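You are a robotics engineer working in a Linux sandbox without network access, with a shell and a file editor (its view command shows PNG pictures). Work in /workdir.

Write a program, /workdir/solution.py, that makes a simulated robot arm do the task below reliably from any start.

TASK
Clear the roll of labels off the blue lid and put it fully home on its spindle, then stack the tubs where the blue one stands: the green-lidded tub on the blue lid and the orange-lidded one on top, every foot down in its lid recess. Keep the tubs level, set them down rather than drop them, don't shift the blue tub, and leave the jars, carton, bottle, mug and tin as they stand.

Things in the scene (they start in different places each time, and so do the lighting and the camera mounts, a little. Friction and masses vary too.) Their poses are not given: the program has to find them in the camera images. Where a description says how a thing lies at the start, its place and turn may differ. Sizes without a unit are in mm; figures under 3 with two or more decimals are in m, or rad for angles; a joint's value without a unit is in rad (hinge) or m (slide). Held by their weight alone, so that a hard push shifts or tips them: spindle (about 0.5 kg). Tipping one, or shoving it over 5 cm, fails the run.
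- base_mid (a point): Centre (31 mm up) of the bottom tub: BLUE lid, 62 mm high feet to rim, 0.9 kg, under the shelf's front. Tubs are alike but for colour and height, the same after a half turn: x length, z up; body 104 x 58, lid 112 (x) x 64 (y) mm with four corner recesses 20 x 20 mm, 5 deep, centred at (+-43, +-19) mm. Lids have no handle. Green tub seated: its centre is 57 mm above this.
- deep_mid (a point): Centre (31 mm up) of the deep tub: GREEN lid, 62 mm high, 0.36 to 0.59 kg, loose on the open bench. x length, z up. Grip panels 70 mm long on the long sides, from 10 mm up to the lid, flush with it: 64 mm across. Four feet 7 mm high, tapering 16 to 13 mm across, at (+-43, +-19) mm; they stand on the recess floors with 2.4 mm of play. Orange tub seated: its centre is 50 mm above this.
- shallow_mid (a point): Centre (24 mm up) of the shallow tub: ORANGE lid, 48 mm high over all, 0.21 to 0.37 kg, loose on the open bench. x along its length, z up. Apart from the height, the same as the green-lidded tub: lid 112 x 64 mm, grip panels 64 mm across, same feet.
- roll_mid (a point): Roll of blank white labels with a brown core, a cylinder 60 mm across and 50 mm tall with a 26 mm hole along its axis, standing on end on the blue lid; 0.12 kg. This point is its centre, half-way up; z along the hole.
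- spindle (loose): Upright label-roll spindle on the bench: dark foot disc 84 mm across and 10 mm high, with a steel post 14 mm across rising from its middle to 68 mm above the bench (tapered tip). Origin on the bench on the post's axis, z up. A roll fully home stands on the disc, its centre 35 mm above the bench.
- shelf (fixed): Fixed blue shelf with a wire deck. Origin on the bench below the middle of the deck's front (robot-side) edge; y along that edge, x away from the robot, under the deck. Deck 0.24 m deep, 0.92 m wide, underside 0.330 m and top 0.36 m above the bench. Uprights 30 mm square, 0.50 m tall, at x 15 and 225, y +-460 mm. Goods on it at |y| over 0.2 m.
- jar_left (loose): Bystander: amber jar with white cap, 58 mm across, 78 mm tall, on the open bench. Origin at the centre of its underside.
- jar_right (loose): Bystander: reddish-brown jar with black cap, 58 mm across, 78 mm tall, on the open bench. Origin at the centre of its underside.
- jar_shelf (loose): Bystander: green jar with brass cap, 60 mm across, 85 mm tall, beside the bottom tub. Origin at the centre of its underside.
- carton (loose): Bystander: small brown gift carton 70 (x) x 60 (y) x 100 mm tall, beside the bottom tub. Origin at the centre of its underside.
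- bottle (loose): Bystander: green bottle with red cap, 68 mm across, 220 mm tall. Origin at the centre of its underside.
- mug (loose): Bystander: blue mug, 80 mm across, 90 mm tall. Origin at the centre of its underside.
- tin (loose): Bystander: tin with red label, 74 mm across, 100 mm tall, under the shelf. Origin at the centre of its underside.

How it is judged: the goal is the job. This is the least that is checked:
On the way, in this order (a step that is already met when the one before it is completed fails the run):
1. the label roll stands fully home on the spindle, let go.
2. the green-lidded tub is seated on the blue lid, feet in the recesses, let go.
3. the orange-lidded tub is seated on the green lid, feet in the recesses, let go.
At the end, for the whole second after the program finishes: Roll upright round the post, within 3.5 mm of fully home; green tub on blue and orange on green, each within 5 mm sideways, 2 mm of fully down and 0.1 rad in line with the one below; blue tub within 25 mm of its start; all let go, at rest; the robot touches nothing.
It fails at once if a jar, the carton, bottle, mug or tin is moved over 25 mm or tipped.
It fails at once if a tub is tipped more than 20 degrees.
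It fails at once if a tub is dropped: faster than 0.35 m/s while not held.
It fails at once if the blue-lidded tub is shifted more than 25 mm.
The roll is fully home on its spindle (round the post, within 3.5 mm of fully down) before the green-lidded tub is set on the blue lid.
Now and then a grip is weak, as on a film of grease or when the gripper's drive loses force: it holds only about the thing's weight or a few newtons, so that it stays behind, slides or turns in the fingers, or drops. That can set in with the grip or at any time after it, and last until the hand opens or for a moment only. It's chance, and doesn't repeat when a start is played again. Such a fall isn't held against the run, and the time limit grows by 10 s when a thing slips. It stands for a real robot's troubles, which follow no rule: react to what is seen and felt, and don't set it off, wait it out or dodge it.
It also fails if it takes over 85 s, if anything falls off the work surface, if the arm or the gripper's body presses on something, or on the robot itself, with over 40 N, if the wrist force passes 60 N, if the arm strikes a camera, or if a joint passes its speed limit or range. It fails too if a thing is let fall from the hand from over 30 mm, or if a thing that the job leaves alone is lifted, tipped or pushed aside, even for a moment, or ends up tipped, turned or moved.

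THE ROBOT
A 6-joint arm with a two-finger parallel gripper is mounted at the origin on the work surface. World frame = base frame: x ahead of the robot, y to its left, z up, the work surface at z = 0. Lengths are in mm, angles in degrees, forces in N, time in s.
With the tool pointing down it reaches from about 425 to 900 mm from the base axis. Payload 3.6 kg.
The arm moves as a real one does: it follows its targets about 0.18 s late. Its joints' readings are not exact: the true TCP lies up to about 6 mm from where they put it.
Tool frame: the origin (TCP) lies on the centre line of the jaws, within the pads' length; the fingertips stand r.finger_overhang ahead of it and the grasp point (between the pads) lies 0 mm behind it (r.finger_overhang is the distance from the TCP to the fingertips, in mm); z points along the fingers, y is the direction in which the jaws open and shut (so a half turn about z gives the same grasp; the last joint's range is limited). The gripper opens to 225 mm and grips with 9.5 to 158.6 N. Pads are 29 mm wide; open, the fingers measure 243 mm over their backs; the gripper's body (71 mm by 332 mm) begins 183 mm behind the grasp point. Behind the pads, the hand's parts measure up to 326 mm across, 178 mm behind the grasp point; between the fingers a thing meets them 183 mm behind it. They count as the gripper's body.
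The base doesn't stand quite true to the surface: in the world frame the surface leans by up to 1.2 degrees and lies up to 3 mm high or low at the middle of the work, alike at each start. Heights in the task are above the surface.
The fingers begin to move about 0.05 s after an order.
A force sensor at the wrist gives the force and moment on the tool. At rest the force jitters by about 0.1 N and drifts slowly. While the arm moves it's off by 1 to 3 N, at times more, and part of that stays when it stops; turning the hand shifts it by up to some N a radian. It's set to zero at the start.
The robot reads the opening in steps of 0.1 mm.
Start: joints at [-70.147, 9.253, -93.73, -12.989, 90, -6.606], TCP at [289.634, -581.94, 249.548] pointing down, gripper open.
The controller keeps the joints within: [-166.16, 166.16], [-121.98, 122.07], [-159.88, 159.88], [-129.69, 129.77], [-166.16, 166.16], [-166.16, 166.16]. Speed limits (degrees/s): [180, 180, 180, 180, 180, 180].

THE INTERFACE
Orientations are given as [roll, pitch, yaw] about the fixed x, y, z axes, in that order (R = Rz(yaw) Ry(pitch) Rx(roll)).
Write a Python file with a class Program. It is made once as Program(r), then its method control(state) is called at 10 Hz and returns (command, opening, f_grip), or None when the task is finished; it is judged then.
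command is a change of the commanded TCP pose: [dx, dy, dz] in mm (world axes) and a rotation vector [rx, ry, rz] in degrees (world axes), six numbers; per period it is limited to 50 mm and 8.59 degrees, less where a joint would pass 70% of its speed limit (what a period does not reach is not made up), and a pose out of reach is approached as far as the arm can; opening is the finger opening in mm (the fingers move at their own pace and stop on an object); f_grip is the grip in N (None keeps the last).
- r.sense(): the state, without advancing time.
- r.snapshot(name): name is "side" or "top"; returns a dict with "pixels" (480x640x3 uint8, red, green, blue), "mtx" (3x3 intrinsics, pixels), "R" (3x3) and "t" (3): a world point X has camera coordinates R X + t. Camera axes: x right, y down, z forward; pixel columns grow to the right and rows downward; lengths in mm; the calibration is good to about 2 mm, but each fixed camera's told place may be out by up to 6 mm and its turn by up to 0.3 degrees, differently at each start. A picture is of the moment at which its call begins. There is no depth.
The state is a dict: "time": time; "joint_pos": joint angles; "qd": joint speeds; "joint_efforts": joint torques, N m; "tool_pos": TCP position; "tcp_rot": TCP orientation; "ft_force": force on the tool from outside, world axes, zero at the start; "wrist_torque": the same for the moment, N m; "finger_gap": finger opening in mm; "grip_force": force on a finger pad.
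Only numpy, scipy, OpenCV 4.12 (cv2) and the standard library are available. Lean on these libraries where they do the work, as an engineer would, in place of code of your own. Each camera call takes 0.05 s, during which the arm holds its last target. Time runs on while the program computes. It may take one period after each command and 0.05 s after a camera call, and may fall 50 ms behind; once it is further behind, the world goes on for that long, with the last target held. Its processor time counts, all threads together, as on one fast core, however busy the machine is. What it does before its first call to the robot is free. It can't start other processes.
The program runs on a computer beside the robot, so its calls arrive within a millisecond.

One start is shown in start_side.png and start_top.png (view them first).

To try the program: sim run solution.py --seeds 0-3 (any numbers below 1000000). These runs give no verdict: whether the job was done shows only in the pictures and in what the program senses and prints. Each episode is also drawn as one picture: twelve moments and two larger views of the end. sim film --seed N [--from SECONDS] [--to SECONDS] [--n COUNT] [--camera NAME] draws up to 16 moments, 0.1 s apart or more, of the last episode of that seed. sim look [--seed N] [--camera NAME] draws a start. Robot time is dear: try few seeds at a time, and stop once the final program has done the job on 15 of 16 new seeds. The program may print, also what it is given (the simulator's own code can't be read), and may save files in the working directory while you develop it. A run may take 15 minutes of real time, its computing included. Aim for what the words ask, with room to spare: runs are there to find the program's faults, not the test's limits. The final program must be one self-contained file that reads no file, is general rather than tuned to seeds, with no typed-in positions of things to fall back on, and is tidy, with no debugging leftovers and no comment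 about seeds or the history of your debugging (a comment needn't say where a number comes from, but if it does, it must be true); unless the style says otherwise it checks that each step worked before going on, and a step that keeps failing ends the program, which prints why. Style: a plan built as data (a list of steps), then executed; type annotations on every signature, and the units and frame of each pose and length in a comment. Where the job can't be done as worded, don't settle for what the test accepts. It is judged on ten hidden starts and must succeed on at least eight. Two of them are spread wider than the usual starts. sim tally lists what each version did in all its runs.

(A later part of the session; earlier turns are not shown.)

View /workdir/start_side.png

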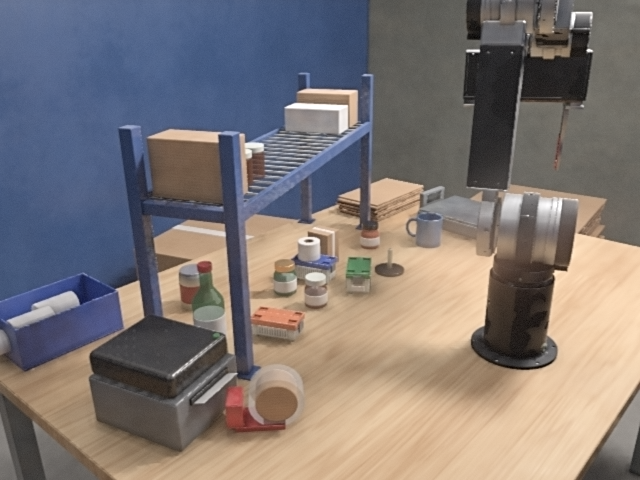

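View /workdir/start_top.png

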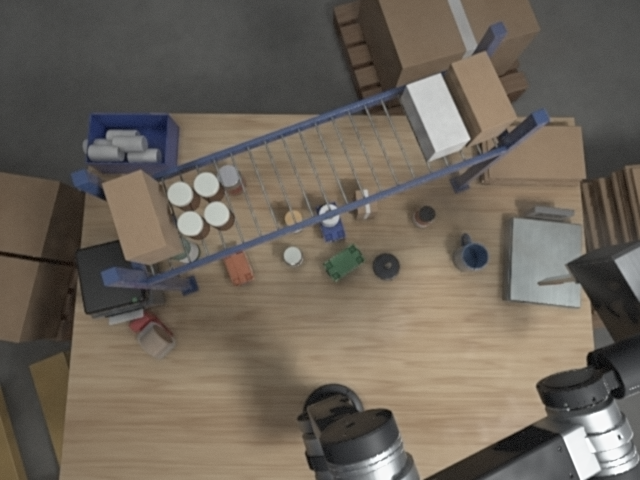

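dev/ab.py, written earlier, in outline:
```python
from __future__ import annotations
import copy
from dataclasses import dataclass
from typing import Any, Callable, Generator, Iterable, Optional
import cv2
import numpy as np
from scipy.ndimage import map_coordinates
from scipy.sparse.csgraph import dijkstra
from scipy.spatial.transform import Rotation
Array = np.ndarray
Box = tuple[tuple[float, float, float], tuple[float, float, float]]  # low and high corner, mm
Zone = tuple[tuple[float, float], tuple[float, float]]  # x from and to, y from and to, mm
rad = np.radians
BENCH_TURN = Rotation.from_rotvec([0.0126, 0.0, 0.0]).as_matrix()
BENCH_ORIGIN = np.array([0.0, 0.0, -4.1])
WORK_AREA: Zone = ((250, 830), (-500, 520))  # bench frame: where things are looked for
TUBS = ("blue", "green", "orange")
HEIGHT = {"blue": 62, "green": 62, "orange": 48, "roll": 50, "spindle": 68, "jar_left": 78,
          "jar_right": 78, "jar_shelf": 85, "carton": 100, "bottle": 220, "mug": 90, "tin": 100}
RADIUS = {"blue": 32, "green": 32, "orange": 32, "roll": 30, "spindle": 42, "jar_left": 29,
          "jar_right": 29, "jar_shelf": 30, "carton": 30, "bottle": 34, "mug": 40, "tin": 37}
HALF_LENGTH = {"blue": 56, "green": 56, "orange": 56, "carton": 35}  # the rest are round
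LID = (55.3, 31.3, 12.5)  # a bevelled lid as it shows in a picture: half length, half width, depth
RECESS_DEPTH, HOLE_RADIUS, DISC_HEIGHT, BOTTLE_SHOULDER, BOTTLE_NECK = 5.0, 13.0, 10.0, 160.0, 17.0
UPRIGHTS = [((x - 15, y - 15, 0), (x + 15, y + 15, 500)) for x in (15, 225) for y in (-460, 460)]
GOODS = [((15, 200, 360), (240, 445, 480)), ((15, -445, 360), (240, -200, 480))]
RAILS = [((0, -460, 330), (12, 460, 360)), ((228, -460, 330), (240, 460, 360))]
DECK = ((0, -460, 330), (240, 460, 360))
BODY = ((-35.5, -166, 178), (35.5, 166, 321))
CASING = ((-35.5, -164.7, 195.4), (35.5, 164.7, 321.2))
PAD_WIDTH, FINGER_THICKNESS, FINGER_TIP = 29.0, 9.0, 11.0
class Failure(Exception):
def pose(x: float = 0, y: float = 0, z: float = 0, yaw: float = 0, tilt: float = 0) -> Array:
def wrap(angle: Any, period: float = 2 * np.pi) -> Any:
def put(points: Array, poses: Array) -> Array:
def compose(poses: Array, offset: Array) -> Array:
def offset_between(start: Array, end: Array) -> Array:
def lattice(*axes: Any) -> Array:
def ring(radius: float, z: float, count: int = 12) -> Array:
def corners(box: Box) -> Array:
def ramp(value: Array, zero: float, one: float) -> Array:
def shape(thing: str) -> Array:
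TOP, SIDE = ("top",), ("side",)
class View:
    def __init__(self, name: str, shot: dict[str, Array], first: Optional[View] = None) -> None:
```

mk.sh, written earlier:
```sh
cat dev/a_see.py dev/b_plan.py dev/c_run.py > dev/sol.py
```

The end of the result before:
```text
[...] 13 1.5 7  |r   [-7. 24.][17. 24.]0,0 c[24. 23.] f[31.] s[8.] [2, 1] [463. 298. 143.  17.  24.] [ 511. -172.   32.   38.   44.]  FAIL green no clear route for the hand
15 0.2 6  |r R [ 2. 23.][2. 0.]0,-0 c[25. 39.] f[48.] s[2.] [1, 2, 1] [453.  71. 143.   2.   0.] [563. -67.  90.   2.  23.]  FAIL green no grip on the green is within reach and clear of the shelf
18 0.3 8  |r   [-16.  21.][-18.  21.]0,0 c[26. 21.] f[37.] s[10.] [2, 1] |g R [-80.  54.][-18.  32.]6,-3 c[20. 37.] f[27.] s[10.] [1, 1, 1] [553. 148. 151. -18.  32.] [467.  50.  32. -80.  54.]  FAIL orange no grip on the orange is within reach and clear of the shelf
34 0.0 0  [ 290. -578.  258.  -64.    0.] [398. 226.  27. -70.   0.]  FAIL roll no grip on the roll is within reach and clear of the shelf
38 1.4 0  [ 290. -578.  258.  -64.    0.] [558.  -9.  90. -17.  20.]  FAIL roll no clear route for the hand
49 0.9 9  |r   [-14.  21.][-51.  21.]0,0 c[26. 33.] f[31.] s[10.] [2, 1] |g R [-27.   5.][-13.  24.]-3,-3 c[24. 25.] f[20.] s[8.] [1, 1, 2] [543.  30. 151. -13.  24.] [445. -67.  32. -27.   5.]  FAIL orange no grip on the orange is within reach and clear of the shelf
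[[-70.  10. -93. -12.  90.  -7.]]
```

```bash
cd /workdir; cat > dev/v.py <<'E'
import sys,pickle; sys.path.insert(0,'dev')
from ab import *
np.set_printoptions(precision=0,suppress=True,linewidth=220)
o=pickle.load(open('data/out.pkl','rb'));D=pose(1,1,1,57.3,57.3)
eyes=[np.array([350,40,1300.]),np.array([-455,1155,730.])]
h0=pose(289.6,-578,258,rad(-63.5),0)
for k,th,tg,dz,h in ((11,'roll','spindle',10,h0),(38,'roll','spindle',10,h0),(13,'green','blue',57,pose(463,298,143,.3,.42))):
    P=o[k];pl=Planner(P,th,eyes);L=pl.legs(h,P[tg]+pose(z=dz),tg);print(k,P['shelf']*D,[(l.grip*D,l.release*D) for l in L])
    for a,b,op,hold in [(h,backed_off(L[0].grip,th),90,None)]+[(carrying(l.grip,th),carrying(l.release,th),64,l.hold) for l in L]:
        li=np.linspace(a,b,16);print('  ',a*D,b*D,pl.travel_room(li,op,hold),joint_margin(solve_arm(li)[0]))
        try: print('     ',[r*D for r in pl.route(a,b,op,hold)])
        except Failure: print('     fail')
for k in (18,49):
    P=dict(o[k]);P['green']=P['blue']+pose(z=57);pl=Planner(P,'orange',eyes)
    def st(*ends):
        for e in ends: print(e[0]*D,e[1]*D,e[2])
        print(len(pl.free_spots()));return Planner.staged_legs(pl,*ends)
    pl.staged_legs=st
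    try: pl.legs(h0,P['green']+pose(z=57),'green')
    except Failure as e: print(k,e)
E
OMP_NUM_THREADS=1 python3 dev/v.py
```

```text
11 [550.  34.   0.  20.   0.] [(array([603.,  -1.,  90.,  22.,  32.]), array([361., 228.,  38., -40.,  32.]))]
   [ 290. -578.  258.  -64.    0.] [572. -13. 144.  22.  32.] [77. 69. 61. 58. 71. 96. 88. 75. 62. 51. 42. 33. 26. 21. 19. 19.] [65. 59. 52. 45. 39. 34. 29. 24. 20. 17. 13. 11.  8.  7.  6.  6.]
      [array([572., -13., 144.,  22.,  32.])]
   [584.  -8. 140.  22.  32.] [346. 241. 140. -40.  32.] [   24.    11. -1000. -1000. -1000. -1000. -1000. -1000. -1000. -1000. -1000. -1000.     6.    16.    15.    13.] [  7.   3.  -0.  -4.  -6.  -9. -10. -11. -10.  -8.  -6.  -2.   1.   6.  10.  15.]
     fail
38 [546.  -4.   0. -17.   0.] [(array([558.,  -9.,  90., -17.,  20.]), array([447., 186.,  38., -53.,  20.]))]
   [ 290. -578.  258.  -64.    0.] [539.  -3. 144. -17.  20.] [ 8.  0.  0.  0.  0.  0.  0.  0. 14.  8.  3.  0.  6. 15. 23. 32.] [65. 60. 54. 48. 42. 38. 33. 29. 26. 22. 20. 17. 15. 14. 13. 13.]
     fail
   [547.  -6. 140. -17.  20.] [440. 195. 140. -53.  20.] [26. 29. 33. 36. 39. 40. 41. 43. 45. 48. 51. 55. 59. 63. 68. 73.] [13. 13. 12. 12. 12. 13. 13. 14. 15. 15. 17. 18. 19. 21. 22. 24.]
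      [array([440., 195., 140., -53.,  20.])]
13 [554.  40.   0.  -7.   0.] [(array([ 511., -172.,   32.,   38.,   44.]), array([ 422., -218.,   32.,   40.,   44.])), (array([ 422., -218.,   32.,   40.,   32.]), array([589., 136.,  89., -17.,  32.]))]
   [463. 298. 143.  17.  24.] [ 437. -229.  143.   38.   44.] [   26.    11. -1000. -1000. -1000. -1000. -1000. -1000. -1000. -1000. -1000.     5.    20.    35.    44.    38.] [  8.   3.  -2.  -6. -10. -14. -15. -14. -11.  -7.  -3.   1.   6.  11.  17.  23.]
      [array([386.,  64., 231.,   8.,  17.]), array([ 437., -229.,  143.,   38.,   44.])]
   [ 489. -189.  144.   38.   44.] [ 402. -235.  144.   40.   44.] [10. 11. 12. 13. 14. 16. 20. 25. 30. 35. 39. 44. 49. 54. 59. 64.] [18. 19. 19. 20. 20. 20. 21. 21. 22. 23. 23. 24. 24. 25. 25. 25.]
      [array([ 402., -235.,  144.,   40.,   44.])]
   [ 407. -231.  144.   40.   32.] [570. 142. 144. -17.  32.] [   36.    42.    41.    26.    12. -1000. -1000. -1000. -1000. -1000. -1000. -1000. -1000.     8.    14.    14.] [23. 18. 13.  8.  4. -1. -4. -7. -9. -9. -7. -5. -2.  2.  6. 11.]
     fail
18 no grip on the orange is within reach and clear of the shelf
49 no grip on the orange is within reach and clear of the shelf
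```

```bash
cd /workdir; cat dev/mk.sh; cat dev/a_see.py
```

```bash
cd /workdir; cat dev/b_plan.py
```

```bash
cd /workdir; cat dev/c_run.py; cat dev/tp.py dev/ed.py dev/vr.py; ls . dev data | head -150
```

View /workdir/start_side.png

View /workdir/start_top.png

```text
cat dev/a_see.py dev/b_plan.py dev/c_run.py > dev/sol.py
"""Put the label roll on its spindle, then stack the green and orange tubs on the blue one.

Units: mm, s, N and radians, unless a comment says otherwise.
Frames:
  world  the robot's base frame. Only View, solve_arm and Arm deal with it.
  bench  the world frame leant so that the work surface is z = 0. All else is in this frame.
  hand   origin at the TCP, y along the jaws' travel, z from the fingertips towards the wrist.
  A thing's own frame has its origin at the centre of its underside, x along its length, z up.
A *pose* is (x, y, z, yaw, tilt) in the bench frame, mm and rad: a frame turned by `yaw` about the
vertical, with its x axis raised by `tilt`. The jaws thus always travel level, and a hand with a
positive tilt reaches forward along its heading, as it must to get under the shelf.
"""
from __future__ import annotations

import copy
from dataclasses import dataclass
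from typing import Any, Callable, Generator, Iterable, Optional

import cv2
import numpy as np
from scipy.ndimage import map_coordinates
from scipy.sparse.csgraph import dijkstra
from scipy.spatial.transform import Rotation

cv2.setNumThreads(1)
Array = np.ndarray
Box = tuple[tuple[float, float, float], tuple[float, float, float]]  # low and high corner, mm
Zone = tuple[tuple[float, float], tuple[float, float]]  # x from and to, y from and to, mm
rad = np.radians

# ==================================================================================== the cell
# The bench frame in the world frame (mm), measured by touching the surface with the fingertips.
BENCH_TURN = Rotation.from_rotvec([0.0126, 0.0, 0.0]).as_matrix()
BENCH_ORIGIN = np.array([0.0, 0.0, -4.1])
WORK_AREA: Zone = ((250, 830), (-500, 520))  # bench frame: where things are looked for

# Sizes in mm, each in its thing's own frame. A tub's or the carton's "radius" is half its width.
TUBS = ("blue", "green", "orange")
HEIGHT = {"blue": 62, "green": 62, "orange": 48, "roll": 50, "spindle": 68, "jar_left": 78,
          "jar_right": 78, "jar_shelf": 85, "carton": 100, "bottle": 220, "mug": 90, "tin": 100}
RADIUS = {"blue": 32, "green": 32, "orange": 32, "roll": 30, "spindle": 42, "jar_left": 29,
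          "jar_right": 29, "jar_shelf": 30, "carton": 30, "bottle": 34, "mug": 40, "tin": 37}
HALF_LENGTH = {"blue": 56, "green": 56, "orange": 56, "carton": 35}  # the rest are round
LID = (55.3, 31.3, 12.5)  # a bevelled lid as it shows in a picture: half length, half width, depth
RECESS_DEPTH, HOLE_RADIUS, DISC_HEIGHT, BOTTLE_SHOULDER, BOTTLE_NECK = 5.0, 13.0, 10.0, 160.0, 17.0
# The shelf's parts, shelf frame.
UPRIGHTS = [((x - 15, y - 15, 0), (x + 15, y + 15, 500)) for x in (15, 225) for y in (-460, 460)]
GOODS = [((15, 200, 360), (240, 445, 480)), ((15, -445, 360), (240, -200, 480))]
RAILS = [((0, -460, 330), (12, 460, 360)), ((228, -460, 330), (240, 460, 360))]
DECK = ((0, -460, 330), (240, 460, 360))
# The gripper's body with its finger carriages, its dark casing alone, and a finger; hand frame.
BODY = ((-35.5, -166, 178), (35.5, 166, 321))
CASING = ((-35.5, -164.7, 195.4), (35.5, 164.7, 321.2))
PAD_WIDTH, FINGER_THICKNESS, FINGER_TIP = 29.0, 9.0, 11.0


class Failure(Exception):
    """A step did not work; the message says why."""


# ==================================================================================== geometry
def pose(x: float = 0, y: float = 0, z: float = 0, yaw: float = 0, tilt: float = 0) -> Array:
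    """A pose, or a change of one (mm, rad)."""
    return np.array([x, y, z, yaw, tilt], float)


def wrap(angle: Any, period: float = 2 * np.pi) -> Any:
    """The equivalent angle (rad) nearest to zero."""
    return (angle + period / 2) % period - period / 2


def put(points: Array, poses: Array) -> Array:
    """Points (N, 3; mm) given in the frame of each pose (..., 5), in the bench frame (..., N, 3)."""
    x, y, z = points.T
    if poses[..., 4].any():
        c, s = np.cos(poses[..., 4:5]), np.sin(poses[..., 4:5])
        x, z = c * x - s * z, s * x + c * z
    c, s = np.cos(poses[..., 3:4]), np.sin(poses[..., 3:4])
    return np.stack([poses[..., 0:1] + c * x - s * y, poses[..., 1:2] + s * x + c * y,
                     poses[..., 2:3] + z], axis=-1)


def compose(poses: Array, offset: Array) -> Array:
    """Each pose moved by `offset` (mm, rad), whose x and y lie level, along and across its heading."""
    c, s = np.cos(poses[..., 3]), np.sin(poses[..., 3])
    moved = poses + offset
    moved[..., 0] = poses[..., 0] + c * offset[..., 0] - s * offset[..., 1]
    moved[..., 1] = poses[..., 1] + s * offset[..., 0] + c * offset[..., 1]
    return moved


def offset_between(start: Array, end: Array) -> Array:
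    """The offset (mm, rad) for which compose(start, offset) is `end`."""
    return compose(pose(yaw=-start[3]), end - start) + pose(yaw=start[3])


def lattice(*axes: Any) -> Array:
    """Every combination of the given coordinates, one per row."""
    return np.stack(np.meshgrid(*axes, indexing="ij"), axis=-1).reshape(-1, len(axes)).astype(float)


def ring(radius: float, z: float, count: int = 12) -> Array:
    """Points (mm) on a level circle round the z axis."""
    angle = np.arange(count) * 2 * np.pi / count
    return np.column_stack([radius * np.cos(angle), radius * np.sin(angle), np.full(count, z)])


def corners(box: Box) -> Array:
    """The eight corners (mm) of a box."""
    return lattice(*zip(*box))


def ramp(value: Array, zero: float, one: float) -> Array:
    """A soft threshold: 0 at `zero`, 1 at `one`."""
    return np.clip((value - zero) / (one - zero), 0.0, 1.0)


def shape(thing: str) -> Array:
    """Corners (mm, own frame) of a convex solid that stands for the thing."""
    radius, top = RADIUS[thing], HEIGHT[thing]
    if thing in HALF_LENGTH:
        return corners(((-HALF_LENGTH[thing], -radius, 0), (HALF_LENGTH[thing], radius, top)))
    if thing == "bottle":
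        return np.vstack([ring(radius, 0), ring(radius, BOTTLE_SHOULDER - 25), ring(BOTTLE_NECK, top)])
    return np.vstack([ring(radius, 0), ring(radius, DISC_HEIGHT if thing == "spindle" else top)])


# ====================================================================================== seeing
TOP, SIDE = ("top",), ("side",)


class View:
    """One picture, with its colours taken relative to the bench's so that lighting drops out."""

    def __init__(self, name: str, shot: dict[str, Array], first: Optional[View] = None) -> None:
        """`first` is the same camera's picture of the start, when the arm was out of the way."""
        self.name = name
        self.shot = shot  #DBG
        turn, offset = shot["R"] @ BENCH_TURN, shot["R"] @ BENCH_ORIGIN + shot["t"]
        self.matrix = shot["mtx"] @ np.column_stack([turn, offset])  # from bench mm to px
        self.centre = -turn.T @ offset  # mm, bench
        self.shift = first.shift.copy() if first else np.zeros(2)  # px, added to the calibration
        self.hidden = np.zeros(shot["pixels"].shape[:2], np.uint8)  # 1 where the view is blocked
        rgb = cv2.GaussianBlur(shot["pixels"].astype(np.float32), (0, 0), 0.6)
        bench = lattice(np.arange(300, 700, 20), np.arange(-300, 300, 20), 0)
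        self.wood = first.wood if first else np.median(self.sample(rgb, bench), axis=0)
        red, green, blue = cv2.split(rgb / self.wood)
        haze = float(np.clip(0.33 * self.wood.mean() / (self.wood[0] - self.wood[2]), 0.8, 2.0))
        self.light = (red + green + blue) / 3 + 0.05
        self.greenish = haze * (green - (red + blue) / 2) / self.light
        self.cool = haze * (blue - red) / self.light
        self.pale = np.minimum(np.minimum(red * 0.9, green), blue * 1.1)

    def project(self, points: Array) -> Array:
        """Pixel (column, row) of bench points (mm)."""
        p = points @ self.matrix[:, :3].T + self.matrix[:, 3]
        return p[..., :2] / p[..., 2:] + self.shift

    def sample(self, image: Array, points: Array) -> Array:
        """The image's value at the pixel nearest to each bench point (mm)."""
        uv = (self.project(points) + 0.5).astype(np.int32)
        return image[uv[..., 1].clip(0, image.shape[0] - 1), uv[..., 0].clip(0, image.shape[1] - 1)]

    def hide(self, solids: Iterable[Array]) -> None:
        """Mark as blocked what lies behind convex solids, given by their corners (mm, bench)."""
        for solid in solids:
            hull = cv2.convexHull(np.round(self.project(solid)).astype(np.int32))
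            cv2.fillConvexPoly(self.hidden, hull, 1)

    def colour(self, name: str) -> Array:
        """How surely (0 to 1) each pixel has the named colour."""
        a, w = self.greenish, self.cool
        bands = {  # (image, value where the colour is absent, value where it is certain)
            "green": [(a, 0.07, 0.17)], "glass": [(a, 0.02, 0.06)], "blue": [(w, 0.38, 0.6)],
            "orange": [(a, -0.03, -0.07), (w, -0.03, -0.13), (a, -0.22, -0.16)],
            "red": [(a, -0.1, -0.2), (w, 0.1, -0.05)], "rust": [(a, -0.03, -0.07), (w, 0.05, -0.05)],
            "brass": [(w, -0.02, -0.1), (a, -0.01, 0.02)], "paint": [(w - 1.5 * a, 0.15, 0.65)],
            "wood": [(w, 0.17, 0.09), (w, -0.17, -0.09), (a, 0.06, 0.03), (a, -0.06, -0.03)],
            "grey": [(w, 0.04, 0.13), (w, 0.52, 0.42), (a, 0.11, 0.07), (a, -0.11, -0.07)]}
        bands["white"] = bands["grey"] + [(self.light, 0.8, 1.1)]
        bands["dark"] = bands["grey"] + [(self.light, 1.05, 0.8)]
        return np.prod([ramp(*band) for band in bands[name]], axis=0)

    def contrast(self, thing: str) -> Array:
        """An image that falls off across the outline of the thing (or of the "hand")."""
        if thing == "roll":
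            return self.pale
        if thing in ("spindle", "hand"):
            return (self.cool - 0.7) * self.light
        green_share, cool_share = {"green": (2.5, 0.0), "orange": (-3.8, -0.8), "blue": (-1.3, 0.8)}[thing]
        return (green_share * self.greenish + cool_share * self.cool) * np.sqrt(self.light)


@dataclass(frozen=True)
class Patch:
    """Points (mm, thing's frame) that show a colour or, with a negative weight, do not."""
    colour: str
    points: Array
    weight: float = 1.0
    cameras: tuple[str, ...] = TOP + SIDE


def lid_patches(tub: str) -> list[Patch]:
    """A tub's coloured lid, and other colours round it."""
    top = HEIGHT[tub]
    inside = lattice((-49, -35, -12, 12, 35, 49), (-24, 0, 24), top)
    around = np.vstack([lattice((-45, -15, 15, 45), (-42, 42), top), lattice((-66, 66), (-20, 0, 20), top)])
    return [Patch(tub, inside, 1.5, TOP), Patch(tub, inside, 0.7, SIDE), Patch(tub, around, -1.5, TOP),
            Patch(tub, around * (1.1, 1.4, 1), -0.4, SIDE)]


def disc_patches(colour: str, radius: float, z: float) -> list[Patch]:
    """A round top of this radius at height z (mm), with the bench showing round it from above."""
    inside = np.vstack([ring(0.8 * radius, z, 10), ring(0.45 * radius, z, 4)])
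    return [Patch(colour, inside, 1.5, TOP), Patch(colour, inside, 0.6, SIDE),
            Patch("wood", ring(radius + 11, z), 1.0, TOP), Patch(colour, ring(radius + 10, z), -0.5, TOP)]


def band(colour: str, low: float, high: float) -> Patch:
    """A colour that the side camera sees in front of the thing's axis between two heights (mm)."""
    return Patch(colour, lattice((-8, 8), (-8, 8), (low, high)), 0.5, SIDE)


LOOKS = {
    **{tub: lid_patches(tub) for tub in TUBS},
    "shelf": [Patch("paint", lattice((-1, 7), np.linspace(-400, 400, 14), 352), 1.5, TOP),
              Patch("paint", lattice((-28, 34), np.linspace(-400, 400, 10), 360), -1.0, TOP),
              Patch("paint", lattice(231, np.linspace(-180, 180, 8), 358), 0.5, TOP),
              Patch("wood", lattice((60, 110), np.linspace(-170, 170, 6), 360), 0.5, TOP),
              Patch("paint", lattice((5, 25), (-468, -452, 452, 468), (3, 100, 200, 290)), 0.5),
              Patch("wood", lattice(-8, (-418, 418), (0, 60, 120)), 0.3, TOP)],
    "roll": [Patch("white", ring(22, 50)), Patch("white", ring(5, 50, 4), -0.5),
             Patch("white", ring(44, 50), -0.5, TOP), band("grey", 5, 20)],
    "spindle": [*disc_patches("grey", 42, 10), Patch("wood", ring(62, 5), 0.4, SIDE),
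                Patch("white", ring(28, 10), -1.0, TOP)],
    "jar_left": [*disc_patches("white", 25, 78), band("grey", 8, 20)],
    "jar_right": [*disc_patches("dark", 25, 78), band("grey", 8, 20), band("rust", 38, 44)],
    "jar_shelf": [*disc_patches("brass", 25, 85), band("grey", 8, 20), band("glass", 42, 50)],
    "bottle": [Patch("red", ring(8, 215, 6), 0.4), band("glass", 120, 140), band("glass", 150, 175),
               Patch("wood", ring(22, 135, 8), -1.0, TOP), Patch("rust", ring(22, 135, 8), -0.5, TOP),
               Patch("glass", ring(22, 135, 8), 0.4, TOP)],
    "mug": [*disc_patches("paint", 40, 90), band("paint", 10, 50), band("blue", 30, 70)],
    "tin": [*disc_patches("grey", 36, 100), band("red", 15, 50), band("red", 25, 40)],
    "carton": [Patch("white", lattice(np.linspace(-30, 30, 6), 0, 100)),
               Patch("wood", lattice((-25, 0, 25), (-21, 21), 100)),
               Patch("grey", lattice(-35, 0, (20, 40, 60, 80)), 0.5, SIDE),
               Patch("grey", lattice(-35, (-22, 22), (30, 70)), -0.5, SIDE)],
}


def match(views: list[View], thing: str, poses: Array, step: Array) -> tuple[Array, float]:
    """The pose that fits the thing's colours best, refined within `step` (mm, rad), and its score.

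    The score (0 to 1) is the weighted geometric mean of how well each patch shows.
    """
    layers = []
    for view in views:
        patches = [patch for patch in LOOKS[thing] if view.name in patch.cameras]
        colours = {name: view.colour(name) for name in {patch.colour for patch in patches}}
        for patch in patches:
            image = colours[patch.colour] if patch.weight > 0 else 1 - colours[patch.colour]
            unknown = np.float32(0.3 if patch.weight > 0 and patch.colour != "wood" else 0.7)
            floor = 0.03 if view.name == "top" else 0.12  # from the side, things hide one another
            image = cv2.GaussianBlur(np.where(view.hidden, unknown, image), (3, 3), 0.7)
            layers.append((view, patch, floor + (1 - floor) * image))
    total = sum(abs(patch.weight) for _, patch, _ in layers)

    def score(trials: Array) -> Array:
        return np.exp(sum(abs(patch.weight) * np.log(view.sample(image, put(patch.points, trials)).mean(-1))
                          for view, patch, image in layers) / total)

    moves = lattice(*[np.unique(size * np.linspace(-1, 1, 5)) for size in step])
    best = poses[np.argsort(-score(poses))[:5]]
    for scale in (1.0, 0.6, 0.3):
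        trials = (best[:, None] + moves * scale).reshape(-1, 5)
        scores = score(trials)
        best = trials[[np.argmax(scores)]]
    return best[0], float(scores.max())


def find(views: list[View], thing: str, zone: Zone, frame: Array,
         taken: Iterable[tuple[Array, float]] = ()) -> tuple[Array, float]:
    """Search a zone of the pose `frame`, at its height, for an upright thing: its pose and score.

    Spots that overlap one of `taken` (pose, radius in mm) are left out.
    """
    pitch = 13.0 if thing in TUBS else 8.0  # mm
    spots = compose(frame[None], lattice(*[np.arange(low, high + 1, pitch) for low, high in zone], 0, 0, 0))
    free = np.all((spots[:, :2] >= np.min(WORK_AREA, 1)) & (spots[:, :2] <= np.max(WORK_AREA, 1)), axis=1)
    for place, radius in taken:
        free &= np.linalg.norm(spots[:, :2] - place[:2], axis=1) > RADIUS[thing] + radius
    if not free.any():
        return frame, 0.0
    turns = thing in HALF_LENGTH
    yaws = lattice(0, 0, 0, rad(np.arange(-90, 90, 20)) if turns else 0, 0)
    return match(views, thing, (spots[free, None] + yaws).reshape(-1, 5),
                 pose(pitch, pitch, yaw=rad(14) * turns))


def outline(view: View, thing: str, place: Array) -> tuple[Array, Array]:
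    """Points (mm, own frame) on the outline of a thing or the "hand", and its normals (px)."""
    if thing == "hand":
        solid = corners(CASING)
    elif thing in TUBS:
        solid = corners(((-LID[0], -LID[1], HEIGHT[thing] - LID[2]), (LID[0], LID[1], HEIGHT[thing])))
    else:
        solid = np.vstack([ring(RADIUS[thing], z, 40) for z in np.unique(shape(thing)[:, 2])])
    hull = cv2.convexHull(view.project(put(solid, place)).astype(np.float32), returnPoints=False)
    loops = [solid[hull.ravel()]]
    if thing == "roll":
        loops.append(ring(HOLE_RADIUS + 1, HEIGHT[thing], 24))
    points, normals = [], []
    for loop in loops:
        uv = view.project(put(loop, place))
        for start, end, along in zip(loop, np.roll(loop, -1, 0), np.roll(uv, -1, 0) - uv):
            length = np.linalg.norm(end - start)
            if length > 20:
                shares = np.arange(6, length - 5, 4) / length
            else:
                shares = [] if thing in TUBS else [0.5]
            points += [start + share * (end - start) for share in shares]
            normals += [np.array([along[1], -along[0]]) / np.linalg.norm(along)] * len(shares)
    points, normals = np.array(points), np.array(normals)
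    on_latch = (np.abs(points[:, 0]) > LID[0] - 1) & (np.abs(points[:, 1]) < 15)
    return points[~on_latch], normals[~on_latch]


@dataclass(frozen=True)
class Fit:
    """Where a thing's outline was found."""
    place: Array  # pose, bench frame
    sigma: Array  # mm and rad: how closely the pictures and the prior fix each coordinate
    shift: Array  # px: what the side camera's calibration seems to be out by
    support: dict[str, float]  # the share of the outline that each picture shows


def fit_outline(views: list[View], thing: str, guess: Array, prior: Array, slack: float = 0.0) -> Fit:
    """Fit an outline to the pictures' edges, to a fraction of a pixel.

    `prior` (mm, rad; along and across the heading) is the spread allowed round the pose `guess`,
    and `slack` (px) that of the side camera against the top one.
    """
    spread = np.maximum(np.r_[prior, slack, slack], 1e-5)
    images = [view.contrast(thing) for view in views]
    x = np.zeros(7)
    for reach, scale in ((5.0, 2.5), (3.0, 1.2), (2.0, 0.7), (1.5, 0.5), (1.5, 0.5)):  # px
        place, nudged = compose(guess, x[:5]), compose(guess[None], x[:5] + 1e-3 * np.eye(5))
        normal, pull, support = np.diag(spread ** -2.0), -x / spread ** 2, {}
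        for view, image in zip(views, images):
            points, normals = outline(view, thing, place)
            uv, is_side = view.project(put(points, place)), view.name == "side"
            slopes = 1e3 * np.einsum("knc,nc->nk", view.project(put(points, nudged)) - uv, normals)
            jacobian = np.hstack([slopes, normals * is_side])
            across = np.arange(-reach - 0.75, reach + 0.76, 0.25)
            line = (uv + x[5:] * is_side)[:, None] + across[:, None] * normals[:, None]
            rows_columns = [line[..., 1], line[..., 0]]
            profile = map_coordinates(image, rows_columns, order=1, mode="nearest")
            fall = profile[:, :-6] - profile[:, 6:]
            peak = fall.max(1)
            crest = np.maximum(fall - 0.75 * peak[:, None], 1e-9)
            error = crest @ across[3:-3] / crest.sum(1)
            blocked = map_coordinates(view.hidden, rows_columns, order=0, mode="nearest")
            seen = ((peak > 0.05) & (np.maximum(fall[:, 0], fall[:, -1]) < 0.9 * peak)
                    & ~blocked[:, np.abs(across) <= 1.5].any(1))
            weight = seen * ramp(peak, 0.03, 0.13) / (1 + (error / scale) ** 2) ** 2 / 0.6 ** 2
            normal += jacobian.T @ (weight[:, None] * jacobian)
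            pull += jacobian.T @ (weight * error)
            support[view.name] = float(np.mean(seen & (np.abs(error) < 0.8)))
        x += np.linalg.solve(normal, pull)
    return Fit(compose(guess, x[:5]), np.sqrt(np.diag(np.linalg.inv(normal)))[:5], x[5:], support)


def shelf_solids(shelf: Array) -> list[Array]:
    """Corners (mm, bench) of the parts of the shelf that can hide things."""
    return [put(corners(box), shelf) for box in RAILS + UPRIGHTS + GOODS]


def align_side_camera(views: list[View], places: dict[str, Array]) -> None:
    """Shift the side picture so that it shows the loose tubs where the top picture does."""
    shifts, weights, side = [], [], views[1]
    for tub in ("green", "orange"):
        fits = [fit_outline([view], tub, match([view], tub, places[tub][None], pose(10, 10, yaw=0.1))[0],
                            pose(15, 15, yaw=0.15)) for view in views]
        seen = [side.project(fit.place[:3] + (0, 0, HEIGHT[tub])) for fit in fits]
        places[tub] = fits[0].place
        shifts.append(seen[1] - seen[0])
        weights.append(min(fits[0].support["top"], fits[1].support["side"]) ** 4)
    side.shift = np.average([*shifts, np.zeros(2)], 0, [*weights, 1e-3])


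OPEN_BENCH: Zone = ((-520, 140), (-660, 660))  # shelf frame
STANDING = pose(8, 8, 0, 0.1)  # mm, rad: spread of a thing's pose as its colours give it
SURE = 0.5  # the least score at which a thing counts as found


def survey(views: list[View]) -> dict[str, Array]:
    """The pose (bench frame) of the shelf and of every thing found, from a top and a side view."""
    trials = lattice(np.arange(420, 800, 9), np.arange(-200, 201, 40), 0, rad(np.arange(-40, 41, 2.0)), 0)
    shelf, score = match(views, "shelf", trials, pose(8, 30, yaw=rad(1.5)))
    if score < 0.4:
        raise Failure("cannot find the shelf")
    for view in views:
        view.hide(shelf_solids(shelf))
    places = {tub: find(views, tub, OPEN_BENCH, shelf)[0] for tub in ("green", "orange")}
    align_side_camera(views, places)
    feet = [(compose(shelf, pose(15, y)), 30.0) for y in (-460, 460)]
    for thing in ("green", "orange", "roll", "blue", "bottle", "mug", "jar_left", "spindle",
                  "jar_right", "jar_shelf", "tin", "carton"):
        zone, frame = OPEN_BENCH, shelf
        taken = feet + [(place, RADIUS[other]) for other, place in places.items()
                        if other not in (thing, "roll")]
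        if thing in places:
            zone, frame, taken = ((0, 0), (0, 0)), places[thing], []
        elif thing == "roll":  # on the blue lid, under the shelf's front
            zone, frame = ((-70, 130), (-250, 250)), shelf + pose(z=HEIGHT["blue"])
        elif thing == "blue":  # under the roll
            zone, frame = ((-45, 45), (-26, 26)), pose(*places["roll"][:2], yaw=shelf[3])
        elif thing in ("carton", "jar_shelf"):  # beside the blue tub
            zone, frame = ((-50, 70), (-190, 190)), pose(*places["blue"][:2], yaw=shelf[3])
        elif thing == "tin":  # under the shelf
            zone = ((0, 240), (-440, 440))
        place, score = find(views, thing, zone, frame, taken)
        if thing in (*TUBS, "roll", "spindle"):
            if score < (0.35 if thing == "blue" else SURE):  # the roll covers part of the blue lid
                raise Failure(f"cannot find the {thing}")
            place = fit_outline(views, thing, place, STANDING, 1.0).place
        elif score < SURE and thing != "bottle":
            continue
        places[thing] = place
        for view in views:
            view.hide([put(shape(thing), place)])
    return {**places, "shelf": shelf}
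```

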